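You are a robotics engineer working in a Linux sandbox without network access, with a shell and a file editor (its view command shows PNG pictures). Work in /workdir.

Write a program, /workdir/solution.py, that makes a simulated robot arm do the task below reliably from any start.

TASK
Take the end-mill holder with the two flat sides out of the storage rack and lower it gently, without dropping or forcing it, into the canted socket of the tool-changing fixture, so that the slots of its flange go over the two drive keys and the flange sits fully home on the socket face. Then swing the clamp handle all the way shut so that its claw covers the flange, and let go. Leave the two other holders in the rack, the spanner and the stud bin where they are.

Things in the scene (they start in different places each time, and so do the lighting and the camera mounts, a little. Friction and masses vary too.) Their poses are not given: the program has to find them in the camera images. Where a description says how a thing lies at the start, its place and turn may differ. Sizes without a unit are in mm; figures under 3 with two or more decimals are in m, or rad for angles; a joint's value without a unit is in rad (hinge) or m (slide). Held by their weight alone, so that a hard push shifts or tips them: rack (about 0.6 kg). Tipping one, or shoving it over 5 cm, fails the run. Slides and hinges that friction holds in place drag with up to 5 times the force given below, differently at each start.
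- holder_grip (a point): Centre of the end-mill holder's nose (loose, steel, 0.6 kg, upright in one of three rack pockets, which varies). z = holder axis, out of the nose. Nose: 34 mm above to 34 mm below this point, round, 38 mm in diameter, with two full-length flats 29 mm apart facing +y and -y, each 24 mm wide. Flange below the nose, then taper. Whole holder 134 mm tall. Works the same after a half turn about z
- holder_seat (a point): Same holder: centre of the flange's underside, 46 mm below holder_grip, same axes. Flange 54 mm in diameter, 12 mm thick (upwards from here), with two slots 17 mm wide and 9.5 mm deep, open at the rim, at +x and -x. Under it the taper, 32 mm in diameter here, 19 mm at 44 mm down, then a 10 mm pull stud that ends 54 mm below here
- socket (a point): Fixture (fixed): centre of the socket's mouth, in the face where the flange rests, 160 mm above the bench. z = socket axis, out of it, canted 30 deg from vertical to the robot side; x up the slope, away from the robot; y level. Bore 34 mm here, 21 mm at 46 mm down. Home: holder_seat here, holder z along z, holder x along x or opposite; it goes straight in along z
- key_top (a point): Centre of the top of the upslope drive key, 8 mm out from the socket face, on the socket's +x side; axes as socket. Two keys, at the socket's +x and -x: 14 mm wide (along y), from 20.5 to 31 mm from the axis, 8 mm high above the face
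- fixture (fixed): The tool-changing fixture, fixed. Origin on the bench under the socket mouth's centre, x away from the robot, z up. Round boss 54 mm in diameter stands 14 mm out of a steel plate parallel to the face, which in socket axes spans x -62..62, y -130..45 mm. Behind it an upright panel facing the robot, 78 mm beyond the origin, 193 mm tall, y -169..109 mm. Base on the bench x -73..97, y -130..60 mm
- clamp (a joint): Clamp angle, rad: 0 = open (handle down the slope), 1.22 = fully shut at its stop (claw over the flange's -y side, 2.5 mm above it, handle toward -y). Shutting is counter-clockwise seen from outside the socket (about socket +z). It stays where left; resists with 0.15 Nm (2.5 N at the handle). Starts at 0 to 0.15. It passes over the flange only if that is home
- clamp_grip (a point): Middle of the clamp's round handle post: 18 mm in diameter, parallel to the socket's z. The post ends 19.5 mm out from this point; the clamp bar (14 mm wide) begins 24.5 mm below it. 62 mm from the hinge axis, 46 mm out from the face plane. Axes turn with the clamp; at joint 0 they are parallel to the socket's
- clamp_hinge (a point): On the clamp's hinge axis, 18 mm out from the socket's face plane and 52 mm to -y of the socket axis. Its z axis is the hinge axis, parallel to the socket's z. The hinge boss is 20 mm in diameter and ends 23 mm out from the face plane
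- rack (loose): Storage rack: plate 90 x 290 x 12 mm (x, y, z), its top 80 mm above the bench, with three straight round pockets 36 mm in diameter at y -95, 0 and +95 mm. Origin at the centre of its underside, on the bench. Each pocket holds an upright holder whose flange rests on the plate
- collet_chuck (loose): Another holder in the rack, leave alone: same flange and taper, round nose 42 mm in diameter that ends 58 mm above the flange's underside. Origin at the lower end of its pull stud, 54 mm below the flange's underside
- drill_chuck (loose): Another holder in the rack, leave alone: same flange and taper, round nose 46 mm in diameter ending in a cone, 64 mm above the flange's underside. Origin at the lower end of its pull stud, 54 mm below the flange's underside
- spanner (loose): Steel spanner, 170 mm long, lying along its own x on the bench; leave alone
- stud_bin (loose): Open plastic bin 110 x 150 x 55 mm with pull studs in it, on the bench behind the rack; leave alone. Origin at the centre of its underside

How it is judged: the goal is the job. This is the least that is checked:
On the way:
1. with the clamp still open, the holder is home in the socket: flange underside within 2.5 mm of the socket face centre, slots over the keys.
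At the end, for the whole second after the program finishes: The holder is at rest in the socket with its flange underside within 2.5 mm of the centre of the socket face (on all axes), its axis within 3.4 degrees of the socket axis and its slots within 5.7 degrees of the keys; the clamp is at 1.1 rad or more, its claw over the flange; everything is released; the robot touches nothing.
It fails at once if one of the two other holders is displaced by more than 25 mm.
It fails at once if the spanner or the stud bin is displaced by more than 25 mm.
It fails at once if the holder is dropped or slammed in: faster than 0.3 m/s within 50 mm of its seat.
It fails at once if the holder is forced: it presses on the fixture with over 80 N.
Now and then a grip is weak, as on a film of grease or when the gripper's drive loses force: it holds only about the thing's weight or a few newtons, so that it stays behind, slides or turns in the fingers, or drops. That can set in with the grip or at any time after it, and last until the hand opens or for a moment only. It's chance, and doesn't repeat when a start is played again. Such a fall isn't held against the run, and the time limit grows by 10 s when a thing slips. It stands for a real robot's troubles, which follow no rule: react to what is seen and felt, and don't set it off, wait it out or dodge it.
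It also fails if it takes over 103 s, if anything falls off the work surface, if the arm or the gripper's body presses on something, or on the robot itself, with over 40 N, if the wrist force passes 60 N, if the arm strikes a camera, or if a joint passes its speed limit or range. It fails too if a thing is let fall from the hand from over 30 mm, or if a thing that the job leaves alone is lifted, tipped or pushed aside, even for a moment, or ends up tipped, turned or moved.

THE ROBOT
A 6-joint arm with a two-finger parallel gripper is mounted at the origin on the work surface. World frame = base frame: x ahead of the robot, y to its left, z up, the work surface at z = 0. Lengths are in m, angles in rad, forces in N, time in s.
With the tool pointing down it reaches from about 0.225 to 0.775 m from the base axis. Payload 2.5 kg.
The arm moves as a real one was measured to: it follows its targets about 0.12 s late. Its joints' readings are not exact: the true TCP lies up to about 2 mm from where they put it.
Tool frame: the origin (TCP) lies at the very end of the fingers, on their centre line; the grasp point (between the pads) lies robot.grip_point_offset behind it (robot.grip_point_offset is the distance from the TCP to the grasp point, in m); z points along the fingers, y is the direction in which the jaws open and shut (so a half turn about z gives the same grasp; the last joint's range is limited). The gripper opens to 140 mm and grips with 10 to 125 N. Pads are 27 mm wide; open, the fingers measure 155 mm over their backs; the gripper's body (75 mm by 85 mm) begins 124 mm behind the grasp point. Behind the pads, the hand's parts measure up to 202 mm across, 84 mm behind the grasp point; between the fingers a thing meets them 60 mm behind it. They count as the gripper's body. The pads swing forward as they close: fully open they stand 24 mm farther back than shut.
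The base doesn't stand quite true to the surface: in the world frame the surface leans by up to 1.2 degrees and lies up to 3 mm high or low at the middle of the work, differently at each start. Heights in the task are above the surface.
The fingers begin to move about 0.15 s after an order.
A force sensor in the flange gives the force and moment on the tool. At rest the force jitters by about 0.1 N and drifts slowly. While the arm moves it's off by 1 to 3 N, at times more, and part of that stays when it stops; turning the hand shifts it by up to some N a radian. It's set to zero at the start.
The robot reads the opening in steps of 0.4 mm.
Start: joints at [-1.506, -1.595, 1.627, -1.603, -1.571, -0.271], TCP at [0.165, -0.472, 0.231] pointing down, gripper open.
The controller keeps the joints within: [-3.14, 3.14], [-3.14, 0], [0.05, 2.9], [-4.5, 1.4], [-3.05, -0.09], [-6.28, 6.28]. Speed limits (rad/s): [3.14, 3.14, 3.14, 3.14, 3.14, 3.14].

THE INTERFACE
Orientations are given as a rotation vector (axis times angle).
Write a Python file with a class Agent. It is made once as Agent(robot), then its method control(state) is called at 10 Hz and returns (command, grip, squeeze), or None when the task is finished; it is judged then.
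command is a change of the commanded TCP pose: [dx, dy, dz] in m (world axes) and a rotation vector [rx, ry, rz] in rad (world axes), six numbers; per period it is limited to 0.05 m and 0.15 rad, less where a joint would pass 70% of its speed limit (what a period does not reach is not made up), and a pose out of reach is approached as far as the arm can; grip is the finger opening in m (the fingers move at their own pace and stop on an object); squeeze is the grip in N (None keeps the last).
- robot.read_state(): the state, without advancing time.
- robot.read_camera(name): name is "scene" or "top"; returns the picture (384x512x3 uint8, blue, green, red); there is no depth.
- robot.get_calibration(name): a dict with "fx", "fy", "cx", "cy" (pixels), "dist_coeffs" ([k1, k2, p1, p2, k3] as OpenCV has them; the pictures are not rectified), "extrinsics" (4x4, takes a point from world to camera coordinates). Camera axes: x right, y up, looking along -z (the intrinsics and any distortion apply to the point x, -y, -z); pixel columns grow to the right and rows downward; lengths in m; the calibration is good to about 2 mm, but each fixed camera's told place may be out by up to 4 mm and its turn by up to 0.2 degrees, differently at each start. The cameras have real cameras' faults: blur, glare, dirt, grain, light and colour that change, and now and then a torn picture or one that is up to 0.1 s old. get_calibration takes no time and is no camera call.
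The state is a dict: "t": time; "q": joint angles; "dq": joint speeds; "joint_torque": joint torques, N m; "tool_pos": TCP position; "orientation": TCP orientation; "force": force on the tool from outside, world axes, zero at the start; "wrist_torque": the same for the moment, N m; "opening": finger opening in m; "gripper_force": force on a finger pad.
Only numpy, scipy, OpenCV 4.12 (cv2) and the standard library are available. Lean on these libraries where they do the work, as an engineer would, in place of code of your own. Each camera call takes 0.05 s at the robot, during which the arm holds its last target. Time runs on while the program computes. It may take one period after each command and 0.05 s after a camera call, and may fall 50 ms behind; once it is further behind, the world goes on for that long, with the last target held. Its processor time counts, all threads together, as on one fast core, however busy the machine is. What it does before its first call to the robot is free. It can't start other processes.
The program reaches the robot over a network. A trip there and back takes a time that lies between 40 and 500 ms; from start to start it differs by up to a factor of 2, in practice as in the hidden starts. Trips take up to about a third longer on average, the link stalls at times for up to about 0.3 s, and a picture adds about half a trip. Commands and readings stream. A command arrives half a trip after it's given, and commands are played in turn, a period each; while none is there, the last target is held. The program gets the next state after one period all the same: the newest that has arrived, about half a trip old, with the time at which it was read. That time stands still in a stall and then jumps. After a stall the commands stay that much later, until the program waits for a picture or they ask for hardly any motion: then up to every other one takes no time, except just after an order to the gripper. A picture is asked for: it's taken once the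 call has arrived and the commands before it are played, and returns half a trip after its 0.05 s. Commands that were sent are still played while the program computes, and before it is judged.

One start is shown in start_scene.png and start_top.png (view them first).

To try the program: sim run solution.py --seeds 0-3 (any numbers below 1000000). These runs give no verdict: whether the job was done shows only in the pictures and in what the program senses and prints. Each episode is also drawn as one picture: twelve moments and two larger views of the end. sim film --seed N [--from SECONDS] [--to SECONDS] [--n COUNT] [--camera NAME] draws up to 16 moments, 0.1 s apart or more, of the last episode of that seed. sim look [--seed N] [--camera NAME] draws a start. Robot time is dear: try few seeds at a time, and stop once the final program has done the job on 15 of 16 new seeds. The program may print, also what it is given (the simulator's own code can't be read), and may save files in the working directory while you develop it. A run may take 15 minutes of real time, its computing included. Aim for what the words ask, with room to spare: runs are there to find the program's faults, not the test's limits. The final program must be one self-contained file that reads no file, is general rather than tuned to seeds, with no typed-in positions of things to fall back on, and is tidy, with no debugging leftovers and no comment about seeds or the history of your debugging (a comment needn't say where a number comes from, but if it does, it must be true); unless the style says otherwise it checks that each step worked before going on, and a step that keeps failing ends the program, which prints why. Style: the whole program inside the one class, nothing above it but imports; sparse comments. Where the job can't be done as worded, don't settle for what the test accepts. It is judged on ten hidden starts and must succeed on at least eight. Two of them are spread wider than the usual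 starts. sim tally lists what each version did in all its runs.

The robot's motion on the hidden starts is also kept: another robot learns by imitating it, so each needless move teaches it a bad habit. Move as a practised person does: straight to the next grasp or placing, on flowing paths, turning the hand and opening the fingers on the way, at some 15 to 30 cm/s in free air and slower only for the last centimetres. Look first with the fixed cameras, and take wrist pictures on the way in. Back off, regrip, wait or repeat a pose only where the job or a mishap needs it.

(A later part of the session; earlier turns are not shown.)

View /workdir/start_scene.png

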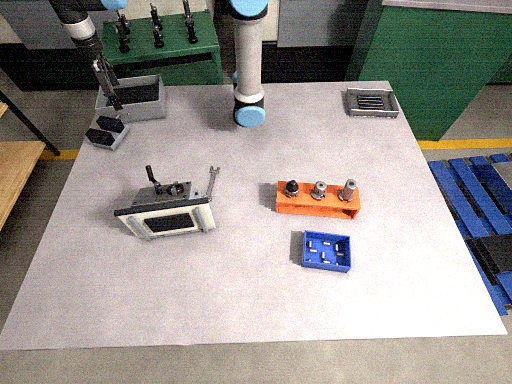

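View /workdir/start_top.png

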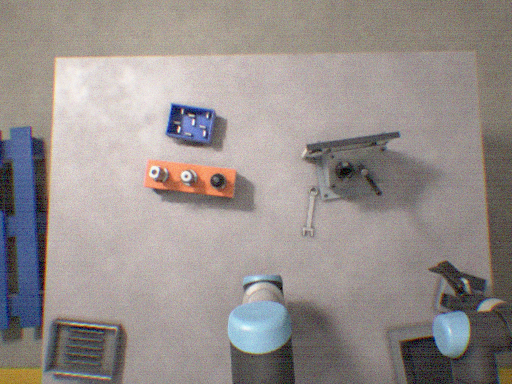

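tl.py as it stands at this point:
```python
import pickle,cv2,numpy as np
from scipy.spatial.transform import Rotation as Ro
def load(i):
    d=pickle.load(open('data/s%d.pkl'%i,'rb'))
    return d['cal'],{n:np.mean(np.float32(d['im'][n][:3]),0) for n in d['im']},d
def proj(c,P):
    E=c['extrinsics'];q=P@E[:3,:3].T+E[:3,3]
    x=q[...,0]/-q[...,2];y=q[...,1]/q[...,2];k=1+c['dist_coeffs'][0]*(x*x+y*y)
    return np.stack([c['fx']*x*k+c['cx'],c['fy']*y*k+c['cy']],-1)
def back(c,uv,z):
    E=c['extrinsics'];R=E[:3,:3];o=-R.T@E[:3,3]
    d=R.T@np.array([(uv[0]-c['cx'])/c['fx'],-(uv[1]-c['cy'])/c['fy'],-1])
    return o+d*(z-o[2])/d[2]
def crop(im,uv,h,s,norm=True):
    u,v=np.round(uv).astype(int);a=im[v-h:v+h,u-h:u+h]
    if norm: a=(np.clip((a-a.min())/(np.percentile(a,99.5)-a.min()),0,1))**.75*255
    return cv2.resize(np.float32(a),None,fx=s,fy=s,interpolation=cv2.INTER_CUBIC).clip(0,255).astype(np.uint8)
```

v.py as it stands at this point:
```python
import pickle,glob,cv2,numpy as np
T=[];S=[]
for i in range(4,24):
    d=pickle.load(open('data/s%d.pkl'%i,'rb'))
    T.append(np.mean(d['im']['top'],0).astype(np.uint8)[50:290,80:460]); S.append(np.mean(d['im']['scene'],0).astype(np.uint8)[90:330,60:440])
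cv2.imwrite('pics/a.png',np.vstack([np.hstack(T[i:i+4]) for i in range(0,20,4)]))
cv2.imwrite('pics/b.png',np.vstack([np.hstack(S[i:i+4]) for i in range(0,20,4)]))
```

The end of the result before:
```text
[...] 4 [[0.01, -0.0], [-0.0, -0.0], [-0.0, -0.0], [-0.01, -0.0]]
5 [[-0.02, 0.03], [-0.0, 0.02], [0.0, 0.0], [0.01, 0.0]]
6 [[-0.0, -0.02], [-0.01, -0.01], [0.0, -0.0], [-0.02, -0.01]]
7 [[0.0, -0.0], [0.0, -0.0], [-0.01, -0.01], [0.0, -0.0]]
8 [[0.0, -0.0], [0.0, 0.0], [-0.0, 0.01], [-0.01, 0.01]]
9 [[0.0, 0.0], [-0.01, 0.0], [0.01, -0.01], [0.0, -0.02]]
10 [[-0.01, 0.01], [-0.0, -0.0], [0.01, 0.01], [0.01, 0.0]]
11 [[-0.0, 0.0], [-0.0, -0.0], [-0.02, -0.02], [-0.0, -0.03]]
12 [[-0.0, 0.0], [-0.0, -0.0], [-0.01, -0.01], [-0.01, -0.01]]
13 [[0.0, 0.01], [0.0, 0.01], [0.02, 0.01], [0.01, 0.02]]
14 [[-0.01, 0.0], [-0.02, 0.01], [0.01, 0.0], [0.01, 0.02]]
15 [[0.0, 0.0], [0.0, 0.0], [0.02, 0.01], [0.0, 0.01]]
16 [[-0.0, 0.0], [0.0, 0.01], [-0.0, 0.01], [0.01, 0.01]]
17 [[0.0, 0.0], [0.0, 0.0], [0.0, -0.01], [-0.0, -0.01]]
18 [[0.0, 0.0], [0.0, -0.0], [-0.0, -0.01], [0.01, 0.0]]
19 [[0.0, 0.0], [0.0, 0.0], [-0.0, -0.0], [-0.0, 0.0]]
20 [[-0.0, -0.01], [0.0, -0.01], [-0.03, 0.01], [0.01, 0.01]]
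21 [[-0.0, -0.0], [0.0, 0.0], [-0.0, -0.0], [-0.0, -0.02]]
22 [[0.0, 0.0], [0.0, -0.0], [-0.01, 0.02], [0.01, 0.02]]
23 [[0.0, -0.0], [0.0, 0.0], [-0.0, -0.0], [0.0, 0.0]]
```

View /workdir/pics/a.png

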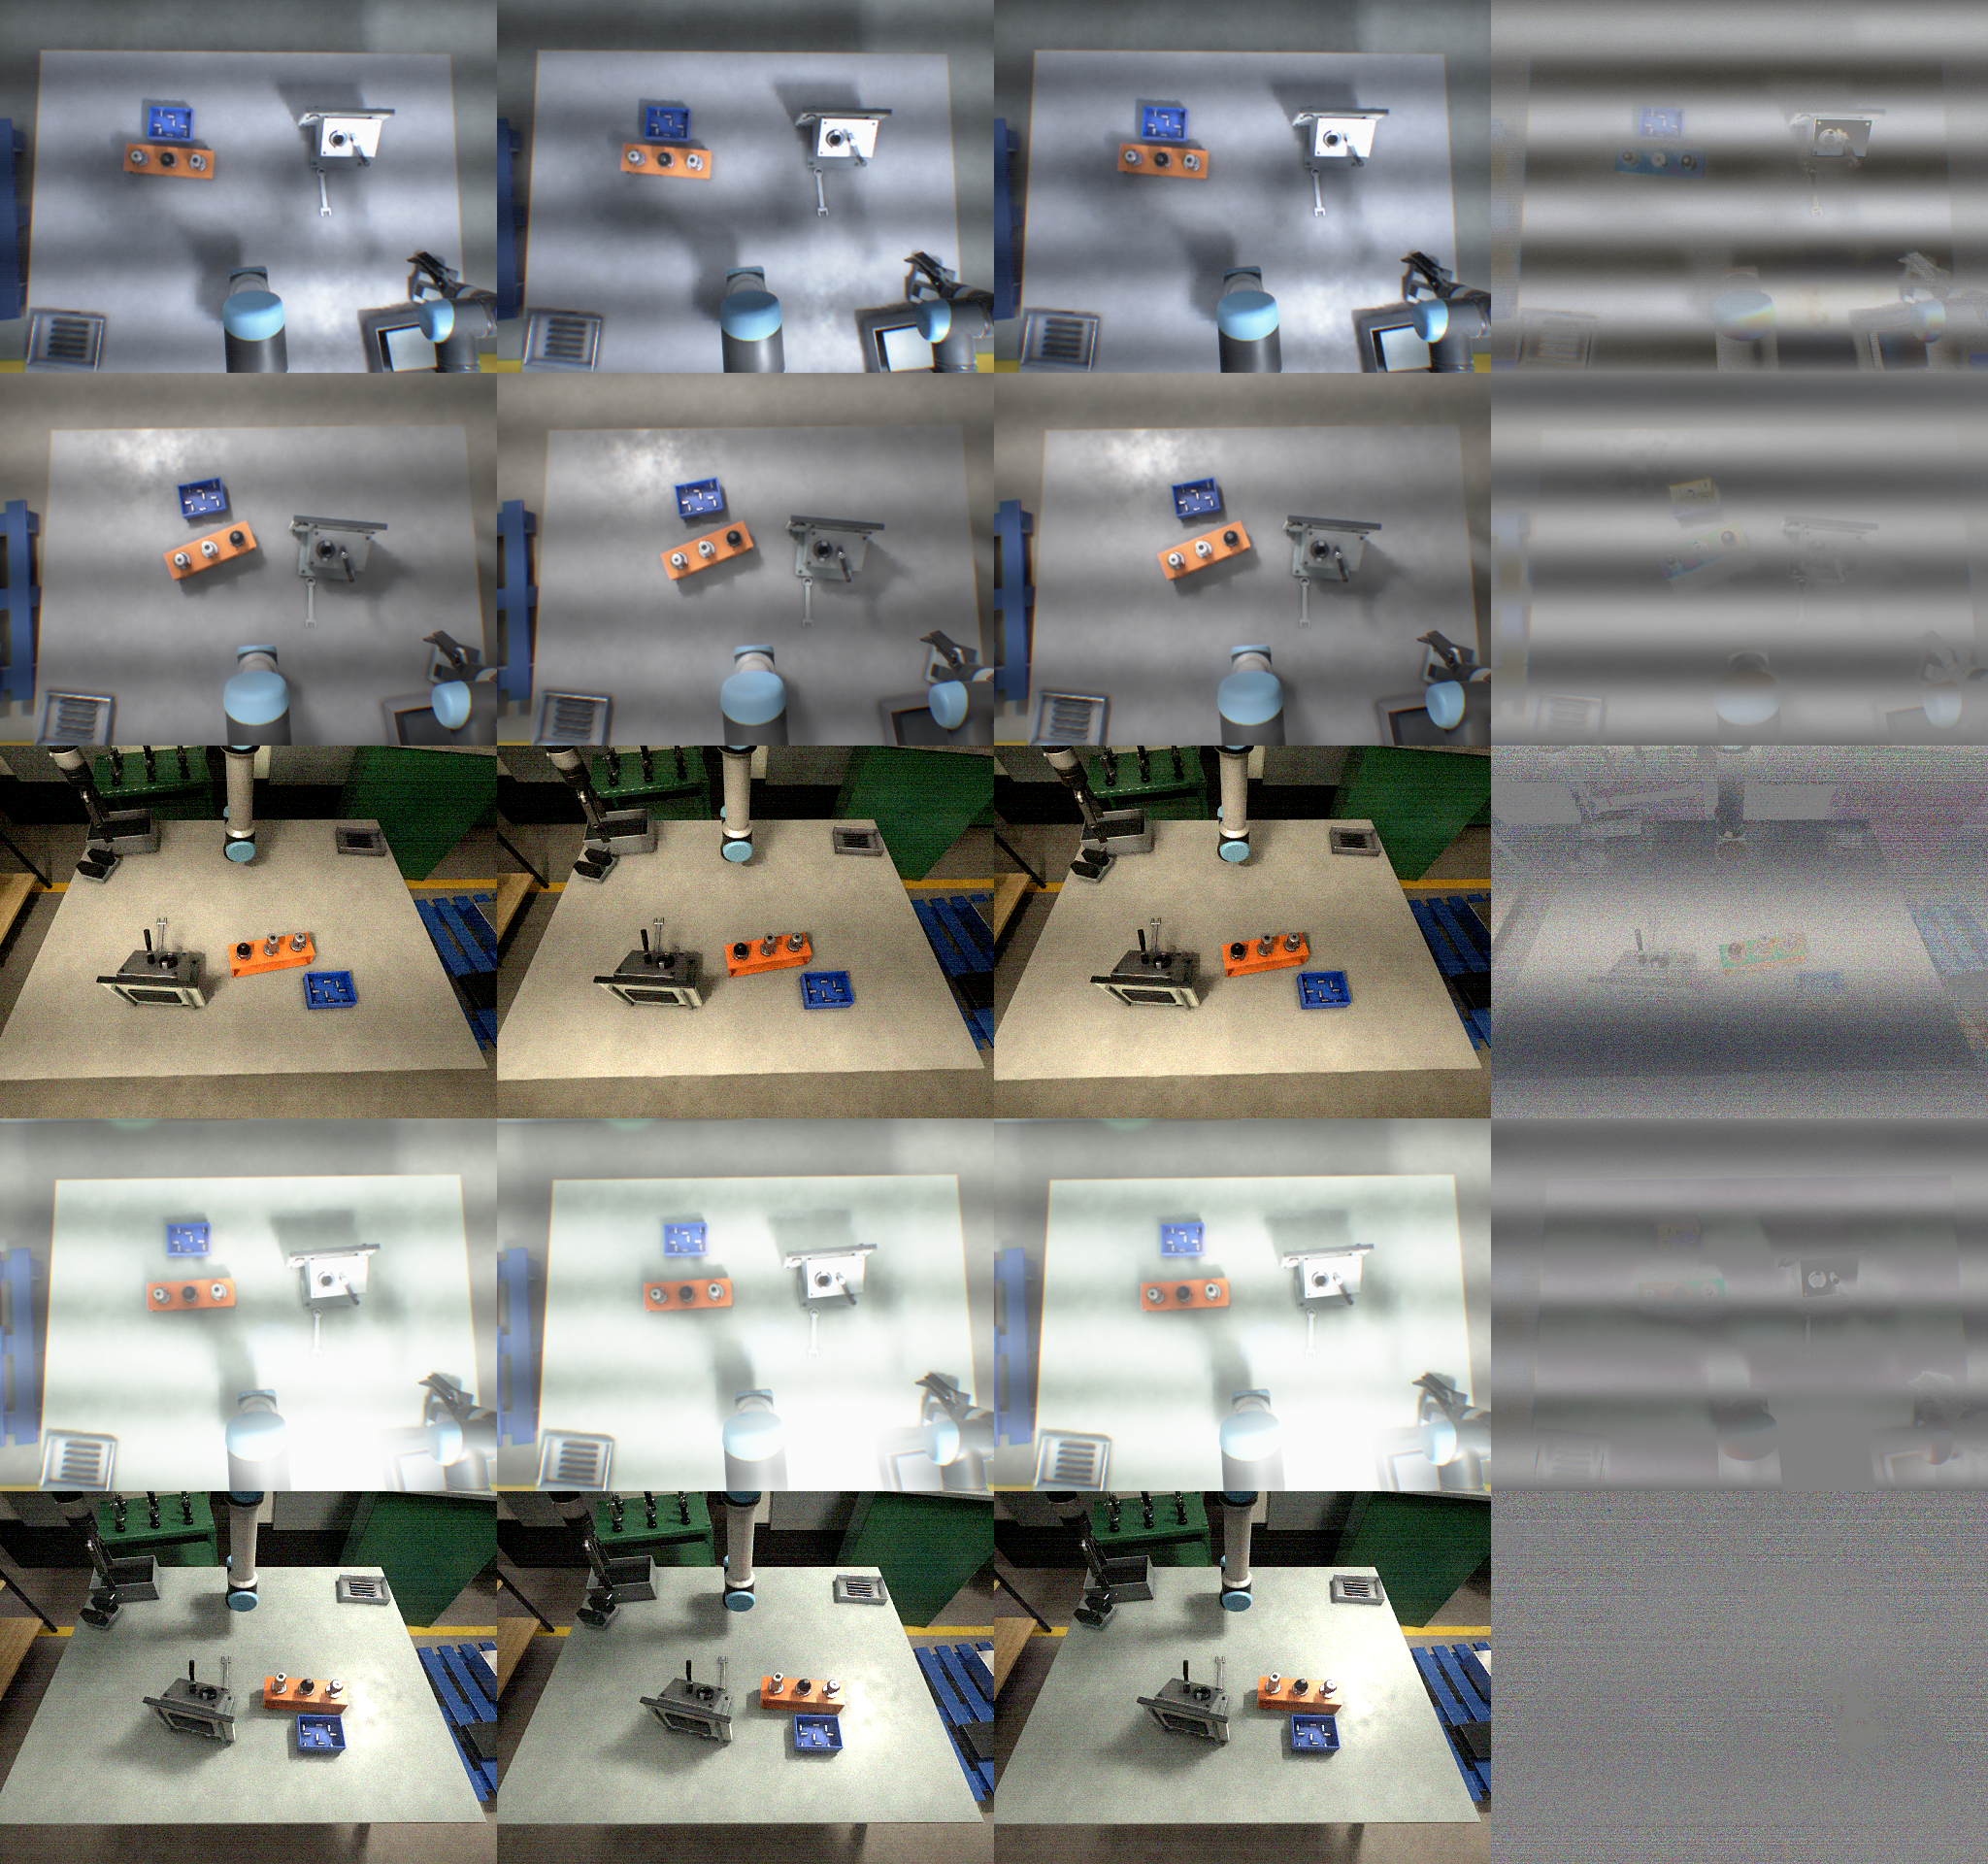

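```bash
cd /workdir; cat > ef.py <<'E'
from tl import *
from scipy.ndimage import map_coordinates as mc
from scipy.optimize import least_squares
import time
RS=Ro.from_euler('y',-30,degrees=True).as_matrix()
def sock(p): return np.array(p,float)@RS.T+[0,0,160]
def line(a,b,step=8):
    a,b=np.array(a,float),np.array(b,float);L=np.linalg.norm(b-a);n=max(int(L/step),1)
    s=(np.arange(n)+.5)/n
    return np.hstack([a+s[:,None]*(b-a),np.tile((b-a)/L,(n,1))])
def poly(ps,step=8): return np.vstack([line(a,b,step) for a,b in zip(ps,np.roll(ps,-1,0))])
def circ(c,r,n=16):
    a=np.arange(n)*2*np.pi/n
    return np.array(c)+r*np.c_[np.cos(a),np.sin(a),0*a]
cap=poly([(77,-169,193),(97,-169,193),(97,109,193),(77,109,193)])
plate=poly(sock([(-62,-130,-14),(62,-130,-14),(62,45,-14),(-62,45,-14)]))
boss=poly(sock(circ((0,0,-3),27)))
FM={'top':np.vstack([cap,plate,boss,boss]),'scene':np.vstack([cap,plate])}
def field(im,sig):
    g=cv2.GaussianBlur(np.log(im.mean(2)+20),(0,0),sig)
    gx=cv2.Sobel(g,cv2.CV_32F,1,0)/8;gy=cv2.Sobel(g,cv2.CV_32F,0,1)/8
    m=gx*gx+gy*gy;k=(3*np.sqrt(np.median(m))+.02/sig)**2
    return (gx*gx-gy*gy+2j*gx*gy)/(m+k)
def coarse(cal,im):
    F={n:field(im[n],1.5) for n in im}
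    X,Y=np.meshgrid(np.arange(.3,.85,.008),np.arange(-.5,.3,.008))
    G=np.float32(np.c_[X.ravel(),Y.ravel(),0*X.ravel()]);best=[]
    for yaw in np.radians(np.arange(-30,31,3)):
        R=Ro.from_euler('z',yaw).as_matrix();s=0
        for n in im:
            M=FM[n][::3];P=G[:,None]+M[:,:3]@R.T*1e-3
            uv=proj(cal[n],P);t=proj(cal[n],P+M[:,3:]@R.T*1e-3)-uv;t=t[...,0]+1j*t[...,1];t/=abs(t)
            f=F[n][np.rint(uv[...,1]).astype(int).clip(0,383),np.rint(uv[...,0]).astype(int).clip(0,511)]
            s=s-(f*np.conj(t*t)).real.mean(1)
        best.append((s.max(),*G[s.argmax(),:2],yaw))
    return max(best)
def pose(p): return Ro.from_rotvec([p[4],p[5],0]).as_matrix()@Ro.from_euler('z',p[2]).as_matrix(),np.array([p[0],p[1],p[3]])
def fine(cal,im,p0,FM=FM):
    p=np.r_[p0,0,0,0,np.zeros(4)]
    G={n:cv2.GaussianBlur(im[n].mean(2),(0,0),.6) for n in im}
    def pr(p,n,M):
        R,t=pose(p);return proj(cal[n],M@R.T*1e-3+t)+(p[6:8] if n=='top' else p[8:10])
    for w in(3,2,1.5,1.5):
        ob={}
        for n in im:
            M=FM[n];uv=pr(p,n,M[:,:3]);t=pr(p,n,M[:,:3]+M[:,3:])-uv;N=np.c_[-t[:,1],t[:,0]]/np.linalg.norm(t,axis=1)[:,None]
            s=np.arange(-w-.5,w+.51,.125);q=uv[:,None]+s[None,:,None]*N[:,None]
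            v=mc(G[n],[q[...,1],q[...,0]],order=3);g=abs(v[:,8:]-v[:,:-8]);k=g.argmax(1);gm=g.max(1)
            ob[n]=(uv+s[4:-4][k][:,None]*N,N,(k>0)*(k<g.shape[1]-1)*gm/(gm+8))
        def res(p): return np.concatenate([((pr(p,n,FM[n][:,:3])-ob[n][0])*ob[n][1]).sum(1)*ob[n][2]/.5 for n in im]+[p[3:]/[.004,.01,.01,.7,.7,.7,.7]])
        p=least_squares(res,p,loss='soft_l1',x_scale='jac').x
    return p
if __name__=='__main__':
    o={}
    for i in range(24):
        cal,im,d=load(i);c=coarse(cal,im);p=fine(cal,im,c[1:]);o[i]=p
        print(i,np.round(c,3),np.round(p,4).tolist())
    pickle.dump(o,open('fx.pkl','wb'))
E
time python3 ef.py
cat > avg.py <<'E'
from ef import *
o=pickle.load(open('fx.pkl','rb'))
D=[load(i) for i in range(24)]
def view(n,f,ar,br,s=3):
    A,B=np.meshgrid(np.arange(*ar,np.sign(ar[1]-ar[0])/s),np.arange(*br,np.sign(br[1]-br[0])/s));M=f(A,B);acc=0
    for i in o:
        cal,im,_=D[i];p=o[i];R,t=pose(p);uv=np.float32(proj(cal[n],M@R.T*1e-3+t)+(p[6:8] if n=='top' else p[8:10]))
        a=cv2.remap(im[n].mean(2),uv[...,0],uv[...,1],cv2.INTER_CUBIC);acc=acc+(a-a.mean())/a.std()
    a=cv2.cvtColor(cv2.normalize(acc,None,0,255,32).astype(np.uint8),8)
    for k in range(-200,201,20):
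        x=int(abs(k-ar[0])*s);y=int(abs(k-br[0])*s)
        if min(ar)<k<max(ar): cv2.line(a,(x,0),(x,8),(0,0,255));cv2.putText(a,str(k),(x-12,20),0,.35,(0,0,255))
        if min(br)<k<max(br): cv2.line(a,(0,y),(8,y),(0,0,255));cv2.putText(a,str(k),(10,y+3),0,.35,(0,0,255))
    return a
st=lambda *a:np.stack(np.broadcast_arrays(*a),-1)
V=[[view(n,lambda A,B:sock(st(B,A,-14)),(130,-190),(100,-100)) for n in('top','scene')],
[view(n,lambda A,B:st(B,A,193),(130,-190),(120,50)) for n in('top','scene')],
[view('top',lambda A,B:st(B,A,12),(130,-190),(100,-100)),view('scene',lambda A,B:st(97,A,B),(130,-190),(199,-1))]]
cv2.imwrite('pics/a.png',np.vstack([np.hstack(v) for v in V]))
E
python3 avg.py
```

View /workdir/pics/a.png

```text
0 [ 0.989  0.588 -0.1   -0.209] [0.5916, -0.0947, -0.2436, 0.0016, 0.0009, -0.006, -0.0064, 0.0454, -0.0086, -1.6445]
1 [ 0.833  0.5   -0.132 -0.209] [0.5027, -0.1395, -0.2178, -0.0, -0.0062, -0.0002, -1.4372, 2.4136, -0.6461, 0.2849]
2 [ 1.187  0.476 -0.132 -0.105] [0.479, -0.1262, -0.1462, -0.0027, 0.006, -0.009, 1.0381, 0.0727, 1.2174, -0.1921]
3 [ 1.117  0.556 -0.212  0.105] [0.5635, -0.2094, 0.0662, -0.0031, 0.0007, -0.0248, 0.4293, 0.8765, 1.0292, 0.1485]
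4 [ 1.281  0.66  -0.212  0.052] [0.6615, -0.2086, 0.0332, 0.0036, 0.0029, 0.0005, -0.5677, -0.0134, -0.9135, -0.2599]
5 [ 1.009  0.668 -0.172 -0.105] [0.6753, -0.1684, -0.1078, -0.0017, 0.0109, -0.0014, -0.2282, 2.2415, -0.0127, -0.0038]
6 [ 1.03   0.676 -0.156  0.209] [0.6824, -0.1579, 0.2122, -0.0042, -0.0069, -0.0178, -0.0358, 0.0929, 0.1024, 0.2918]
7 [ 1.214  0.58  -0.212  0.262] [0.5794, -0.2123, 0.2355, -0.0028, 0.0064, -0.01, 0.4336, -0.1798, 0.6765, -0.3898]
8 [ 1.055  0.644 -0.228  0.105] [0.6388, -0.2309, 0.1193, 0.0073, -0.0051, -0.0128, 0.6279, -0.6199, 0.2462, 3.3422]
9 [ 1.259  0.58  -0.156  0.157] [0.578, -0.1523, 0.1391, -0.0004, -0.0037, 0.0019, 0.0692, -0.1472, 0.1203, -0.7674]
10 [ 1.058  0.548 -0.22  -0.157] [0.5507, -0.2218, -0.1768, -0.0037, -0.0039, 0.0004, 0.6595, 0.5844, 0.6533, 0.0131]
11 [ 1.096  0.532 -0.212  0.105] [0.5341, -0.2088, 0.0848, 0.0094, 0.0034, -0.0247, -0.132, -0.167, 0.0286, 2.0641]
12 [ 1.199  0.5   -0.092  0.157] [0.5008, -0.0939, 0.179, -0.0034, -0.0109, -0.0142, -0.4206, 0.5896, -0.5447, 0.1536]
13 [ 1.222  0.564 -0.22  -0.105] [0.5652, -0.216, -0.1193, 0.0018, -0.0039, 0.0021, 0.0259, -0.051, -0.0258, -0.4395]
14 [ 1.018  0.644 -0.204 -0.052] [0.6488, -0.2096, -0.0769, 0.0019, -0.0104, -0.0102, 0.0046, -0.1923, -0.0031, 0.3475]
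15 [ 1.284  0.572 -0.14   0.052] [0.5711, -0.1445, 0.0593, -0.0036, 0.0098, -0.0037, -0.2649, 0.1757, -0.0764, 0.4442]
16 [ 0.936  0.652 -0.124  0.157] [0.6565, -0.1262, 0.1181, -0.0029, -0.02, -0.009, 1.0943, 0.3611, 0.6537, 1.052]
17 [ 1.131  0.556 -0.172 -0.052] [0.5603, -0.1648, -0.0607, 0.0085, 0.0103, -0.0141, 0.0834, -0.2777, -0.0206, -0.0324]
18 [ 1.161  0.644 -0.092  0.052] [0.6473, -0.09, 0.059, 0.0082, 0.003, -0.027, -0.2839, 0.2807, -0.0023, 1.9158]
19 [ 1.158  0.692 -0.092  0.157] [0.6927, -0.0925, 0.1501, 0.0003, 0.0042, -0.0144, -0.7158, -1.2311, -0.4427, -0.1877]
20 [ 1.112  0.604 -0.276 -0.105] [0.5921, -0.2931, -0.0552, -0.0019, -0.0869, 0.0262, -0.2213, -0.4269, -0.3671, 0.4691]
21 [ 1.032  0.612 -0.196  0.052] [0.6131, -0.1942, 0.0433, 0.0061, -0.0066, 0.0108, -0.6488, 0.5991, -0.384, -0.1287]
22 [ 1.248  0.476 -0.204 -0.105] [0.4787, -0.2027, -0.1086, -0.003, -0.0092, 0.0018, 0.7725, 0.1874, 1.6708, -0.3468]
23 [ 1.174  0.604 -0.308  0.105] [0.6023, -0.3051, 0.09, 0.0074, -0.0156, -0.0073, 0.574, -0.0116, 0.5938, -0.0344]

real	0m23.725s
user	0m21.999s
sys	0m2.279s
```

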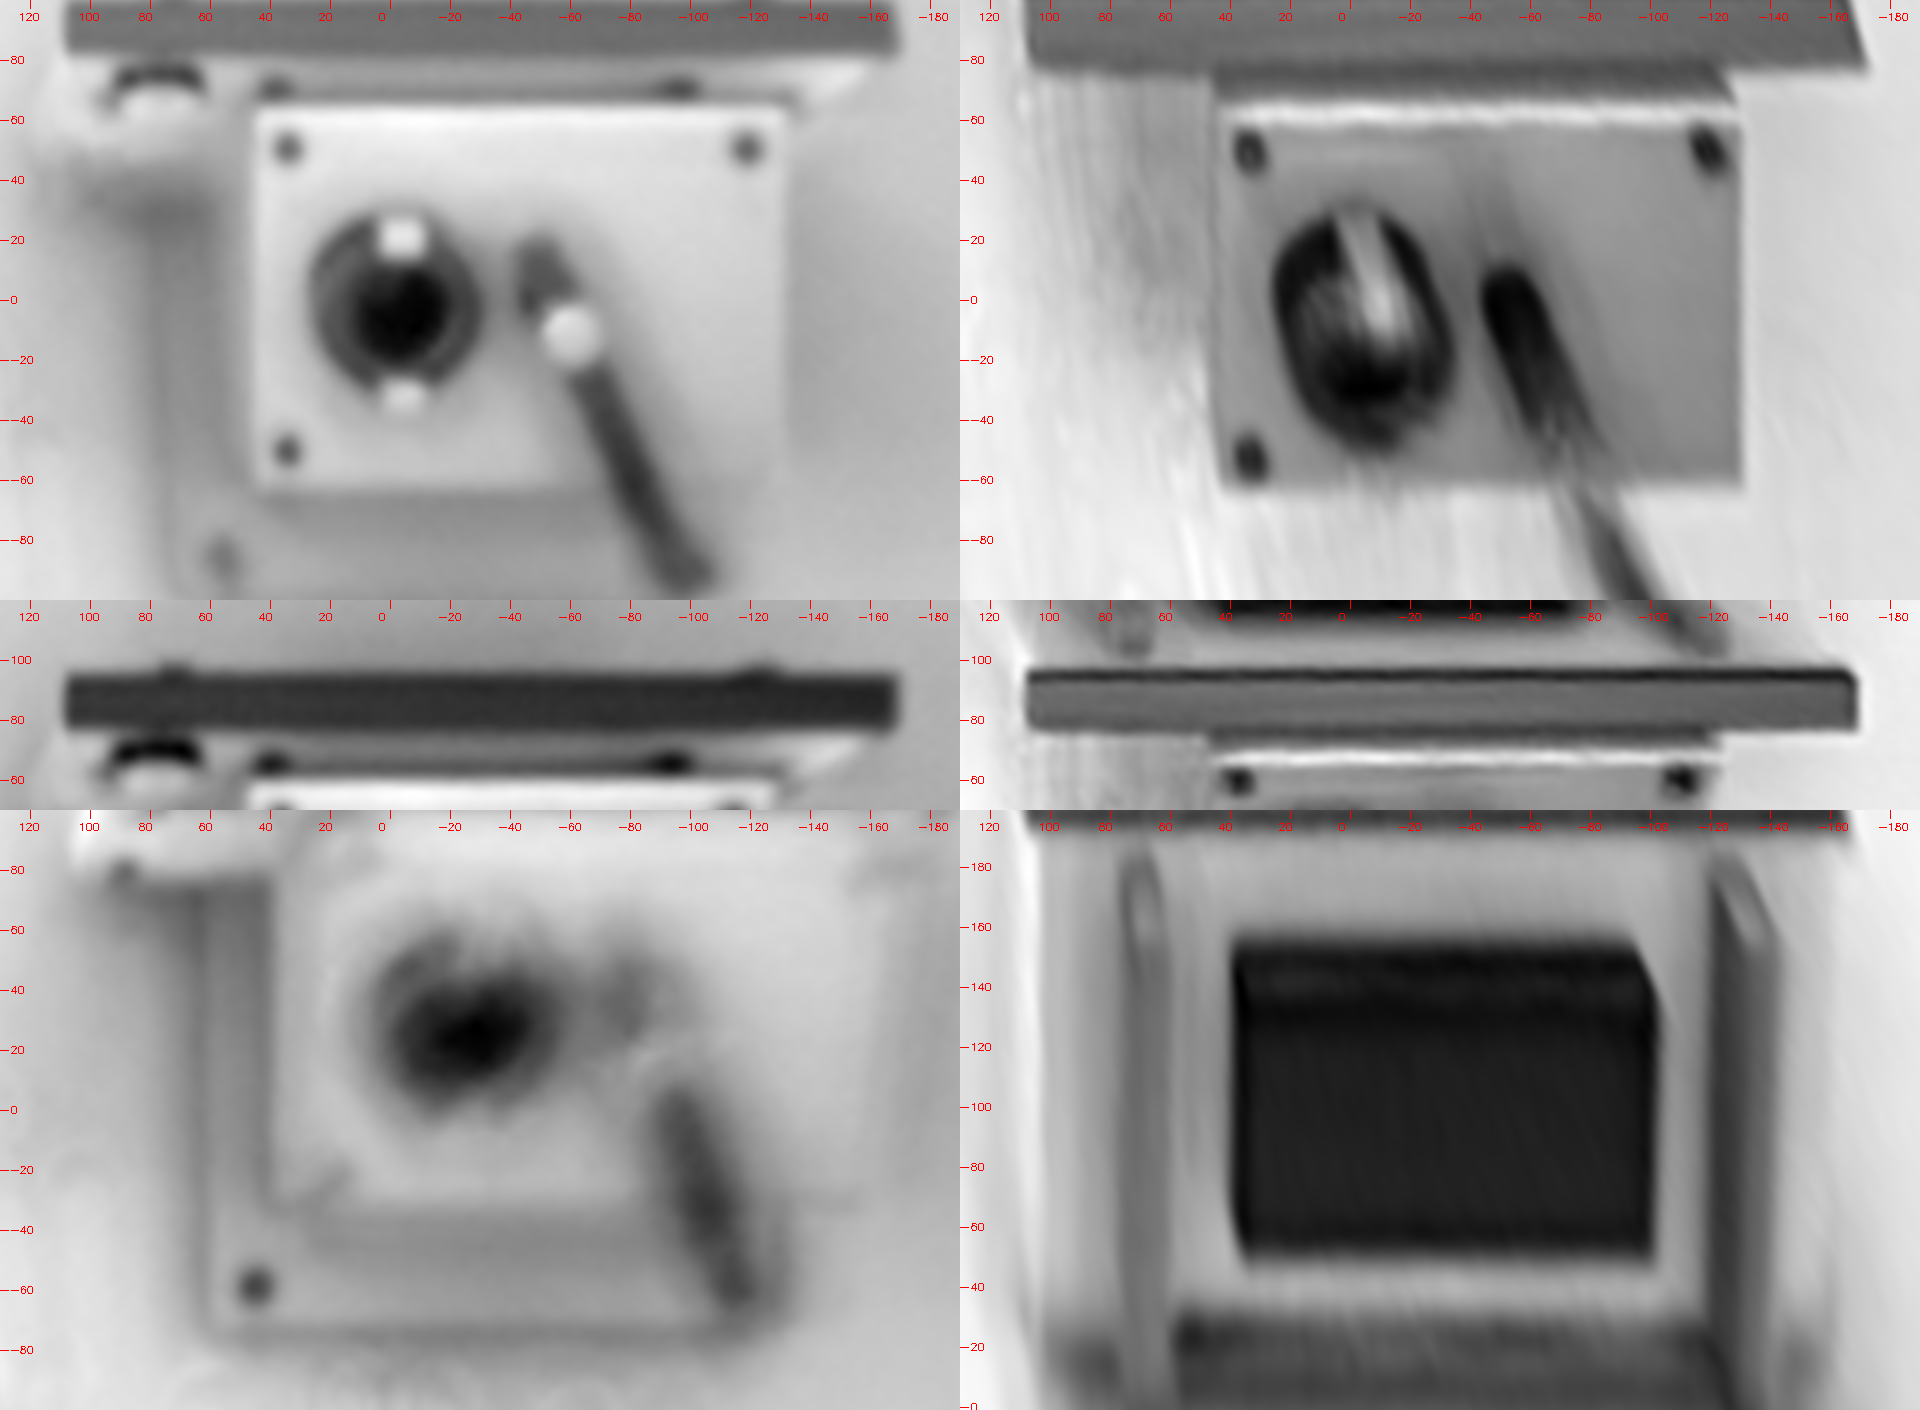

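```bash
cd /workdir; cat > ef2.py <<'E'
from tl import *
from scipy.ndimage import map_coordinates as mc
from scipy.optimize import least_squares
import time
RS=Ro.from_euler('y',-30,degrees=True).as_matrix()
def sock(p): return np.array(p,float)@RS.T+[0,0,160]
names=[]
def path(ps,pol=0,step=7,name='',closed=False):
    ps=np.array(ps,float);o=[]
    if closed: ps=np.vstack([ps,ps[:1]])
    for k,(a,b) in enumerate(zip(ps,ps[1:])):
        L=np.linalg.norm(b-a);n=max(int(L/step),1);s=(np.arange(n)+.5)/n
        nm=name+(str(k) if len(ps)<7 else '')
        if nm not in names: names.append(nm)
        o.append(np.c_[a+s[:,None]*(b-a),np.tile((b-a)/L,(n,1)),np.full(n,pol),np.full(n,names.index(nm))])
    return np.vstack(o)
def arc(c,r,a0=0,a1=360,n=12):
    a=np.radians(np.linspace(a0,a1,n+1));return np.array(c)+r*np.c_[np.cos(a),np.sin(a),0*a]
def rect(x0,x1,y0,y1,z): return [(x0,y0,z),(x1,y0,z),(x1,y1,z),(x0,y1,z),(x0,y0,z)]
bolts=[path(sock(arc((x,y,-12.5),5,n=8)),-1,name='bolt%d'%k) for k,(x,y) in enumerate(((50,34),(-50,34),(50,-119)))]
FM={'top':np.vstack([path(rect(77,95,-169,109,193),name='cap'),path(sock(rect(-62,62,-130,45,-14)),name='plate'),*bolts,
  path(sock(arc((0,0,-5),27,30,150,8)),-1,name='bossL'),path(sock(arc((0,0,0),27,210,330,8)),-1,name='bossR'),path(sock(arc((0,0,0),17)),-1,name='bore'),
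  path(sock(arc((0,-52,23),10)),1,name='hinge'),path(sock(rect(20.5,31,-7,7,8)),1,4,name='key'),path(arc((-59,45,12),6,n=8),-1,name='bb')]),
 'scene':np.vstack([path(rect(77,97.5,-169,109,193),name='cap'),path(sock([(62,45,-14),(-62,45,-14),(-62,-130,-14),(62,-130,-14)]),name='plate'),*bolts,
  path(sock(arc((0,0,-14),27,-70,-20,6)),-1,name='bossR'),path(sock(arc((0,0,-14),27,20,100,6)),-1,name='bossL'),
  path([(97,-95,155),(97,38,155)],1*-1*-1,name='labT'),path([(97,35,49),(97,-101,49)],1,name='labB'),path([(97,39,150),(97,39,60)],1,name='labL'),path([(97,-102,55),(97,-102,130)],1,name='labR')])}
# pol=+1: brighter on the left of travel as seen from the camera
FM['scene'][[names[int(k)].startswith('lab') for k in FM['scene'][:,7]],6]=1
def field(g,sig):
    g=cv2.GaussianBlur(g,(0,0),sig)
    z=(cv2.Sobel(g,cv2.CV_32F,1,0)+1j*cv2.Sobel(g,cv2.CV_32F,0,1))/8
    return z/np.sqrt(abs(z)**2+(3*np.median(abs(z))+.02/sig)**2)
def edges(cal,M,R,t):
    P=t[...,None,:]+M[:,:3]@R.T*1e-3;uv=proj(cal,P);d=proj(cal,P+M[:,3:6]@R.T*1e-3)-uv
    n=np.stack([d[...,1],-d[...,0]],-1);return uv,n/np.linalg.norm(n,axis=-1,keepdims=True)
def score(cal,F,M,R,t):
    uv,n=edges(cal,M,R,t);f=F[np.rint(uv[...,1]).astype(int).clip(0,383),np.rint(uv[...,0]).astype(int).clip(0,511)]
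    a=f.real*n[...,0]+f.imag*n[...,1];b=f.real*n[...,1]-f.imag*n[...,0]
    return (np.where(M[:,6]==0,a*a,a*abs(a)*M[:,6])-b*b).mean(-1)
Rz=lambda a:Ro.from_euler('z',a).as_matrix()
def search(cal,F,Ms,xs,ys,zs,yaws,k):
    G=np.stack(np.meshgrid(xs,ys,zs),-1).reshape(-1,3);best=[]
    for yaw in yaws:
        s=sum(score(cal[n],F[n],Ms[n][::k],Rz(yaw),G) for n in F);best.append((s.max(),*G[s.argmax()],yaw))
    return max(best)
def rackmodel(cal,R,t):
    import itertools
    C=np.array(list(itertools.product((-45,45),(-145,145),(0,80))),float)
    h=cv2.convexHull(np.float32(proj(cal,C@R.T*1e-3+t)),returnPoints=False,clockwise=True).ravel()
    o=[]
    for a,b in zip(C[h],C[np.roll(h,-1)]):
        o.append(path([a,b],1,name='rack_%d%d_%d'%(a[2],b[2],abs(a-b).argmax())))
    return np.vstack(o)
def chans(im):
    g={n:im[n].mean(2) for n in im};o={}
    for n in im:
        a=im[n]/np.median(im[n][100:280,100:410].reshape(-1,3),0)*100;o[n]=np.float32(a[...,2]-a[...,0])
    return g,o
def run(cal,im):
    g,o=chans(im)
    F={n:field(np.log(g[n]+20),1.5) for n in im}
    c=search(cal,F,FM,np.arange(.35,.82,.009),np.arange(-.45,.2,.009),[0],np.radians(np.arange(-28,29,4)),4)
    F={n:field(np.log(g[n]+20),.9) for n in im};d=np.arange(-3,4)
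    c=search(cal,F,FM,c[1]+d*.0025,c[2]+d*.0025,d*.003,c[4]+d*.015,2)
    X,Y=np.meshgrid(np.arange(.2,.85,.003),np.arange(-.5,.55,.003));uv=np.float32(proj(cal['top'],np.stack([X,Y,0*X+.08],-1)))
    a=cv2.GaussianBlur(cv2.remap(o['top'],uv[...,0],uv[...,1],1),(0,0),1)
    m=np.uint8(a>.4*np.percentile(a,99));cs=max(cv2.findContours(m,0,2)[0],key=cv2.contourArea)
    (u,v),(w,h),an=cv2.minAreaRect(cs);yaw=np.radians(((an if w<h else an+90)+90)%180-90)
    r=(.2+u*.003,-.5+v*.003,yaw)
    RM={n:rackmodel(cal[n],Rz(yaw),np.array([*r[:2],0])) for n in im}
    F={n:field(o[n]/100,1.2) for n in im}
    r=search(cal,F,RM,r[0]+d*.003,r[1]+d*.003,d[1:-1]*.004,r[2]+d*.015,2)
    p=np.r_[c[1],c[2],c[4],r[1],r[2],r[4],(c[3]+r[3])/2,0,0,np.zeros(12)]
    def state(p):
        L=Ro.from_rotvec([p[7],p[8],0]).as_matrix();O=np.array([.55,0,p[6]])
        po=[(L@Rz(q[2]),O+L@[q[0]-.55,q[1],0]) for q in(p[:3],p[3:6])];cs={}
        for n,q in zip(('top','scene'),(p[9:15],p[15:])):
            T=np.eye(4);T[:3,:3]=Ro.from_rotvec(q[:3]).as_matrix();T[:3,3]=q[3:];cs[n]=dict(cal[n],extrinsics=T@cal[n]['extrinsics'])
        return po,cs
    sig=np.r_[.002,.01,.01,([.0015]*3+[.002]*3)*2]
    parts=[(0,n,FM[n],cv2.GaussianBlur(g[n],(0,0),.6)) for n in im]+[(1,n,RM[n],cv2.GaussianBlur(o[n],(0,0),.6)) for n in im]
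    for w in(2.5,1.5,1.,.8):
        po,cs=state(p);ob=[]
        for k,n,M,G in parts:
            uv,N=edges(cs[n],M,*po[k]);s=np.arange(-4,4.01,.1);q=uv[:,None]+s[None,:,None]*N[:,None]
            v=cv2.remap(G,np.float32(q[...,0]),np.float32(q[...,1]),cv2.INTER_CUBIC);e=v[:,10:]-v[:,:-10];s=s[5:-5]
            e=np.where(M[:,6:7]==0,abs(e),e*M[:,6:7])
            pk=(e>=np.roll(e,1,1))&(e>=np.roll(e,-1,1));pk[:,[0,-1]]=0
            e=np.maximum(e,0)*pk*np.exp(-.5*(s/w)**2);gm=e.max(1)
            ob.append((uv+s[e.argmax(1)][:,None]*N,N,gm/(gm+.5*np.median(gm)+1e-6)))
        def raw(p):
            po,cs=state(p)
            return [((proj(cs[n],M[:,:3]@po[k][0].T*1e-3+po[k][1])-u)*N).sum(1) for (k,n,M,G),(u,N,W) in zip(parts,ob)]
        for it in range(2):
            W=np.concatenate([x[2]/np.sqrt(1+(r_/(.4*w))**2) for x,r_ in zip(ob,raw(p))])
            p=least_squares(lambda p:np.r_[np.concatenate(raw(p))*W/.6,p[6:]/sig],p,method='lm',max_nfev=50).x
    return p,c[0],r[0],state(p),[(n,M,r_,x[2]) for (k,n,M,G),r_,x in zip(parts,raw(p),ob)]
if __name__=='__main__':
    o={};acc={};np.set_printoptions(linewidth=200,suppress=True)
    for i in range(24):
        cal,im,d=load(i);t=time.process_time();p,c,r,st,rs=run(cal,im);o[i]=st
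        print(i,'%.2f %.2f t%.1f'%(c,r,time.process_time()-t),np.round(p[:6],3),np.round(p[6:]*1e3,1),[round(float(np.median(abs(x[2]))),2) for x in rs])
        for n,M,r_,w in rs:
            for k in np.unique(M[:,7]):
                m=(M[:,7]==k)&(w>.3)
                if m.sum()>1: acc.setdefault((n,names[int(k)]),[]).append(np.median(r_[m]))
    for k in sorted(acc): print(k,len(acc[k]),'%.2f +- %.2f'%(np.median(acc[k]),np.std(acc[k])))
    pickle.dump(o,open('st.pkl','wb'))
E
OMP_NUM_THREADS=1 python3 ef2.py
```

```text
0 1.25 1.41 t0.9 [ 0.587 -0.093 -0.243  0.542  0.237 -0.09 ] [ 2.3 14.1  0.4  1.6  0.4 -0.9 -0.6  2.2  0.   1.5  0.6  0.8 -0.6  2.9  0.6] [0.27, 0.29, 0.19, 0.17]
1 0.91 1.64 t0.9 [ 0.497 -0.138 -0.216  0.447  0.204 -0.09 ] [ 0.4  2.7 13.  -1.3  1.7 -0.4 -2.3 -1.6  1.2 -0.8  1.4  0.3 -2.2 -1.9  0.6] [0.24, 0.25, 0.18, 0.21]
2 1.31 1.63 t0.8 [ 0.476 -0.124 -0.144  0.58   0.217  0.254] [-0.6 21.2  0.2  1.3 -0.8 -1.1  1.3  1.4  1.2  0.4 -0.3  1.1  1.3  0.  -2.3] [0.19, 0.31, 0.11, 0.15]
3 1.40 1.74 t0.9 [ 0.561 -0.208  0.065  0.543  0.138  0.065] [ -0.9   8.7 -19.3   0.2  -0.5  -0.9   0.9  -0.2   0.1  -0.4   0.    0.8   0.9  -0.6  -0.7] [0.21, 0.3, 0.12, 0.1]
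4 1.22 1.73 t0.8 [ 0.661 -0.21   0.034  0.539  0.244 -0.09 ] [ 1.7  2.5  4.9  0.9  0.8 -1.2 -1.3  1.  -0.3  1.1  1.3  0.9 -1.3  1.8  0.9] [0.32, 0.29, 0.19, 0.14]
5 1.06 1.65 t0.8 [ 0.672 -0.168 -0.107  0.428  0.122 -0.456] [-0.2 19.5  5.2 -0.6  0.5 -0.7 -0.6 -0.9 -0.9  0.1  0.4  0.7 -0.6 -0.2  1.1] [0.38, 0.29, 0.11, 0.11]
6 1.20 1.55 t0.8 [ 0.68  -0.155  0.219  0.46   0.25   0.344] [ 0.   5.1  7.6 -0.6 -0.  -0.9  0.  -0.8 -0.4 -0.1  0.4  0.8  0.1 -0.3  0.8] [0.27, 0.19, 0.17, 0.22]
7 1.25 1.71 t0.8 [ 0.58  -0.209  0.232  0.497  0.161 -0.118] [ 0.9 17.1 -8.4  1.1 -0.8 -1.1  1.2  0.8 -1.   1.2 -0.1  1.   1.   1.8  1. ] [0.2, 0.29, 0.11, 0.13]
8 1.23 1.78 t0.9 [ 0.642 -0.231  0.125  0.537  0.217 -0.456] [ 0.   0.6  0.  -0.6 -0.4 -0.8  0.5 -0.8  2.  -1.   0.2  0.7  0.5 -1.9 -1. ] [0.25, 0.3, 0.14, 0.1]
9 1.32 1.60 t0.9 [ 0.576 -0.152  0.139  0.596  0.144 -0.261] [ 0.  -0.1  9.2  1.1 -0.4 -0.5  0.3  1.4 -0.7  1.1  0.   0.5  0.4  1.5 -0.4] [0.18, 0.32, 0.13, 0.25]
10 1.16 1.70 t0.9 [ 0.55  -0.218 -0.177  0.416  0.099 -0.292] [ 1.   7.8  7.7 -0.5 -0.8 -0.6  1.2 -0.8 -0.1  0.2 -0.4  0.5  1.2 -0.   1.4] [0.29, 0.28, 0.18, 0.21]
11 1.17 1.71 t0.9 [ 0.533 -0.213  0.091  0.502  0.227  0.052] [-1.  -7.1 -3.4 -0.2  0.3 -0.7 -0.5 -0.5  1.  -0.6  0.7  0.5 -0.5 -1.6 -1.3] [0.2, 0.37, 0.17, 0.13]
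12 1.30 1.67 t0.8 [ 0.5   -0.093  0.179  0.353  0.302  0.112] [ -0.6  -7.3 -10.2  -0.2   0.9  -0.5  -0.9  -0.3   1.1  -0.7   1.1   0.1  -0.9  -1.2  -1.2] [0.18, 0.3, 0.11, 0.1]
13 1.26 1.69 t0.8 [ 0.563 -0.216 -0.119  0.459  0.126 -0.221] [ 0.7  5.   6.2  1.4  0.3 -0.6 -0.5  1.9  0.2  1.1  0.5  0.5 -0.5  1.7 -0.8] [0.21, 0.3, 0.13, 0.1]
14 1.20 1.69 t0.8 [ 0.649 -0.209 -0.074  0.577  0.113  0.169] [  0.6  -9.4 -13.8  -0.1  -0.1  -0.2   0.1   0.1   1.3  -0.7   0.2   0.    0.1  -0.5  -0.6] [0.27, 0.18, 0.11, 0.11]
15 1.38 1.75 t0.8 [ 0.57  -0.144  0.058  0.449  0.213 -0.141] [-0.8 13.2 -1.5 -0.2  0.7 -0.6 -0.6  0.1  1.3 -0.9  0.6  0.4 -0.6 -1.2 -1.7] [0.2, 0.2, 0.11, 0.1]
16 1.06 1.63 t0.9 [ 0.658 -0.124  0.12   0.567  0.198 -0.282] [-1.1 -3.  -1.3 -0.7 -1.1 -0.8  1.6 -1.4  0.1 -0.6 -0.3  0.6  1.7 -1.7 -0.1] [0.4, 0.25, 0.19, 0.12]
17 1.25 1.69 t0.8 [ 0.548 -0.167 -0.064  0.49   0.237  0.095] [-0.7 17.  -3.2 -1.3  1.2 -1.5 -1.5 -2.1 -0.2 -0.9  1.3  1.3 -1.4 -2.   0.9] [0.22, 0.21, 0.13, 0.11]
18 1.30 1.69 t0.8 [ 0.647 -0.09   0.055  0.589  0.22  -0.14 ] [  1.1   5.  -13.1  -0.4   0.6  -0.3  -0.7  -0.4   1.   -0.6   0.5   0.2  -0.7  -0.4   0.4] [0.24, 0.41, 0.1, 0.32]
19 1.17 1.76 t0.8 [ 0.694 -0.092  0.154  0.484  0.162 -0.298] [ 0.6 11.9 -6.8  1.6  0.4 -0.3 -0.6  2.3 -0.1  1.   0.3  0.3 -0.6  2.1 -0.9] [0.22, 0.26, 0.1, 0.09]
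20 1.35 1.72 t0.8 [ 0.595 -0.279 -0.018  0.538  0.266 -0.089] [  1.2 -16.1  -9.9  -0.   -0.   -0.1  -0.1   0.3   1.4  -0.5   0.3  -0.   -0.2  -0.   -0.3] [0.29, 0.41, 0.2, 0.15]
21 1.19 1.71 t0.8 [ 0.614 -0.195  0.042  0.522  0.264  0.019] [ 0.7 -4.6  6.   1.   0.8 -1.4 -1.1  1.3 -0.4  1.   1.6  1.  -1.3  1.6  0.2] [0.27, 0.43, 0.16, 0.21]
22 1.27 1.76 t0.8 [ 0.477 -0.2   -0.109  0.493  0.16   0.38 ] [ 0.2  0.7  8.4  0.3 -0.8 -0.3  1.1  0.5  0.9  0.1 -0.4  0.3  1.2 -0.1 -0.8] [0.2, 0.3, 0.11, 0.18]
23 1.28 1.69 t0.8 [ 0.602 -0.306  0.093  0.474  0.298 -0.265] [ 1.6 -6.  -8.2  0.6 -0.2 -0.6  0.1  0.9  1.2  0.2  0.4  0.5  0.1  0.8 -0.2] [0.26, 0.27, 0.1, 0.13]
('scene', 'bolt0') 24 0.31 +- 0.17
('scene', 'bolt1') 24 0.43 +- 0.20
('scene', 'bolt2') 23 0.42 +- 0.24
('scene', 'bossL') 24 0.27 +- 0.17
('scene', 'bossR') 22 0.38 +- 0.25
('scene', 'cap0') 24 0.06 +- 0.22
('scene', 'cap1') 24 0.01 +- 0.09
('scene', 'cap2') 24 0.20 +- 0.34
('scene', 'cap3') 24 0.10 +- 0.33
('scene', 'labB0') 24 -0.30 +- 0.24
('scene', 'labL0') 24 -0.29 +- 0.28
('scene', 'labR0') 24 -0.17 +- 0.37
('scene', 'labT0') 24 -0.11 +- 0.25
('scene', 'plate0') 24 0.26 +- 0.45
('scene', 'plate1') 24 -0.08 +- 0.14
('scene', 'plate2') 24 0.08 +- 0.33
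('scene', 'rack_00_00') 14 -0.00 +- 0.29
('scene', 'rack_00_10') 24 -0.09 +- 0.08
('scene', 'rack_080_20') 24 -0.18 +- 0.11
('scene', 'rack_800_20') 24 -0.11 +- 0.16
('scene', 'rack_8080_00') 24 0.00 +- 0.18
('scene', 'rack_8080_10') 24 -0.01 +- 0.09
('top', 'bb') 24 0.03 +- 0.11
('top', 'bolt0') 23 0.04 +- 0.21
('top', 'bolt1') 24 -0.00 +- 0.16
('top', 'bolt2') 24 0.10 +- 0.21
('top', 'bore') 24 -0.00 +- 0.26
('top', 'bossL') 24 0.46 +- 0.35
('top', 'bossR') 24 0.32 +- 0.17
('top', 'cap0') 24 0.15 +- 0.19
('top', 'cap1') 24 -0.09 +- 0.14
('top', 'cap2') 23 -0.17 +- 0.32
('top', 'cap3') 24 0.48 +- 0.33
('top', 'hinge') 24 -0.05 +- 0.18
('top', 'key0') 24 0.00 +- 0.29
('top', 'key1') 21 0.31 +- 0.40
('top', 'key2') 24 -0.02 +- 0.25
('top', 'key3') 24 -0.04 +- 0.36
('top', 'plate0') 24 0.19 +- 0.34
('top', 'plate1') 24 0.62 +- 0.28
('top', 'plate2') 24 0.20 +- 0.22
('top', 'plate3') 24 0.05 +- 0.25
('top', 'rack_00_00') 17 -0.12 +- 0.33
('top', 'rack_00_10') 19 0.07 +- 0.11
('top', 'rack_080_20') 21 -0.09 +- 0.14
('top', 'rack_800_20') 21 -0.29 +- 0.26
('top', 'rack_8080_00') 24 0.15 +- 0.16
('top', 'rack_8080_10') 24 0.11 +- 0.19
```

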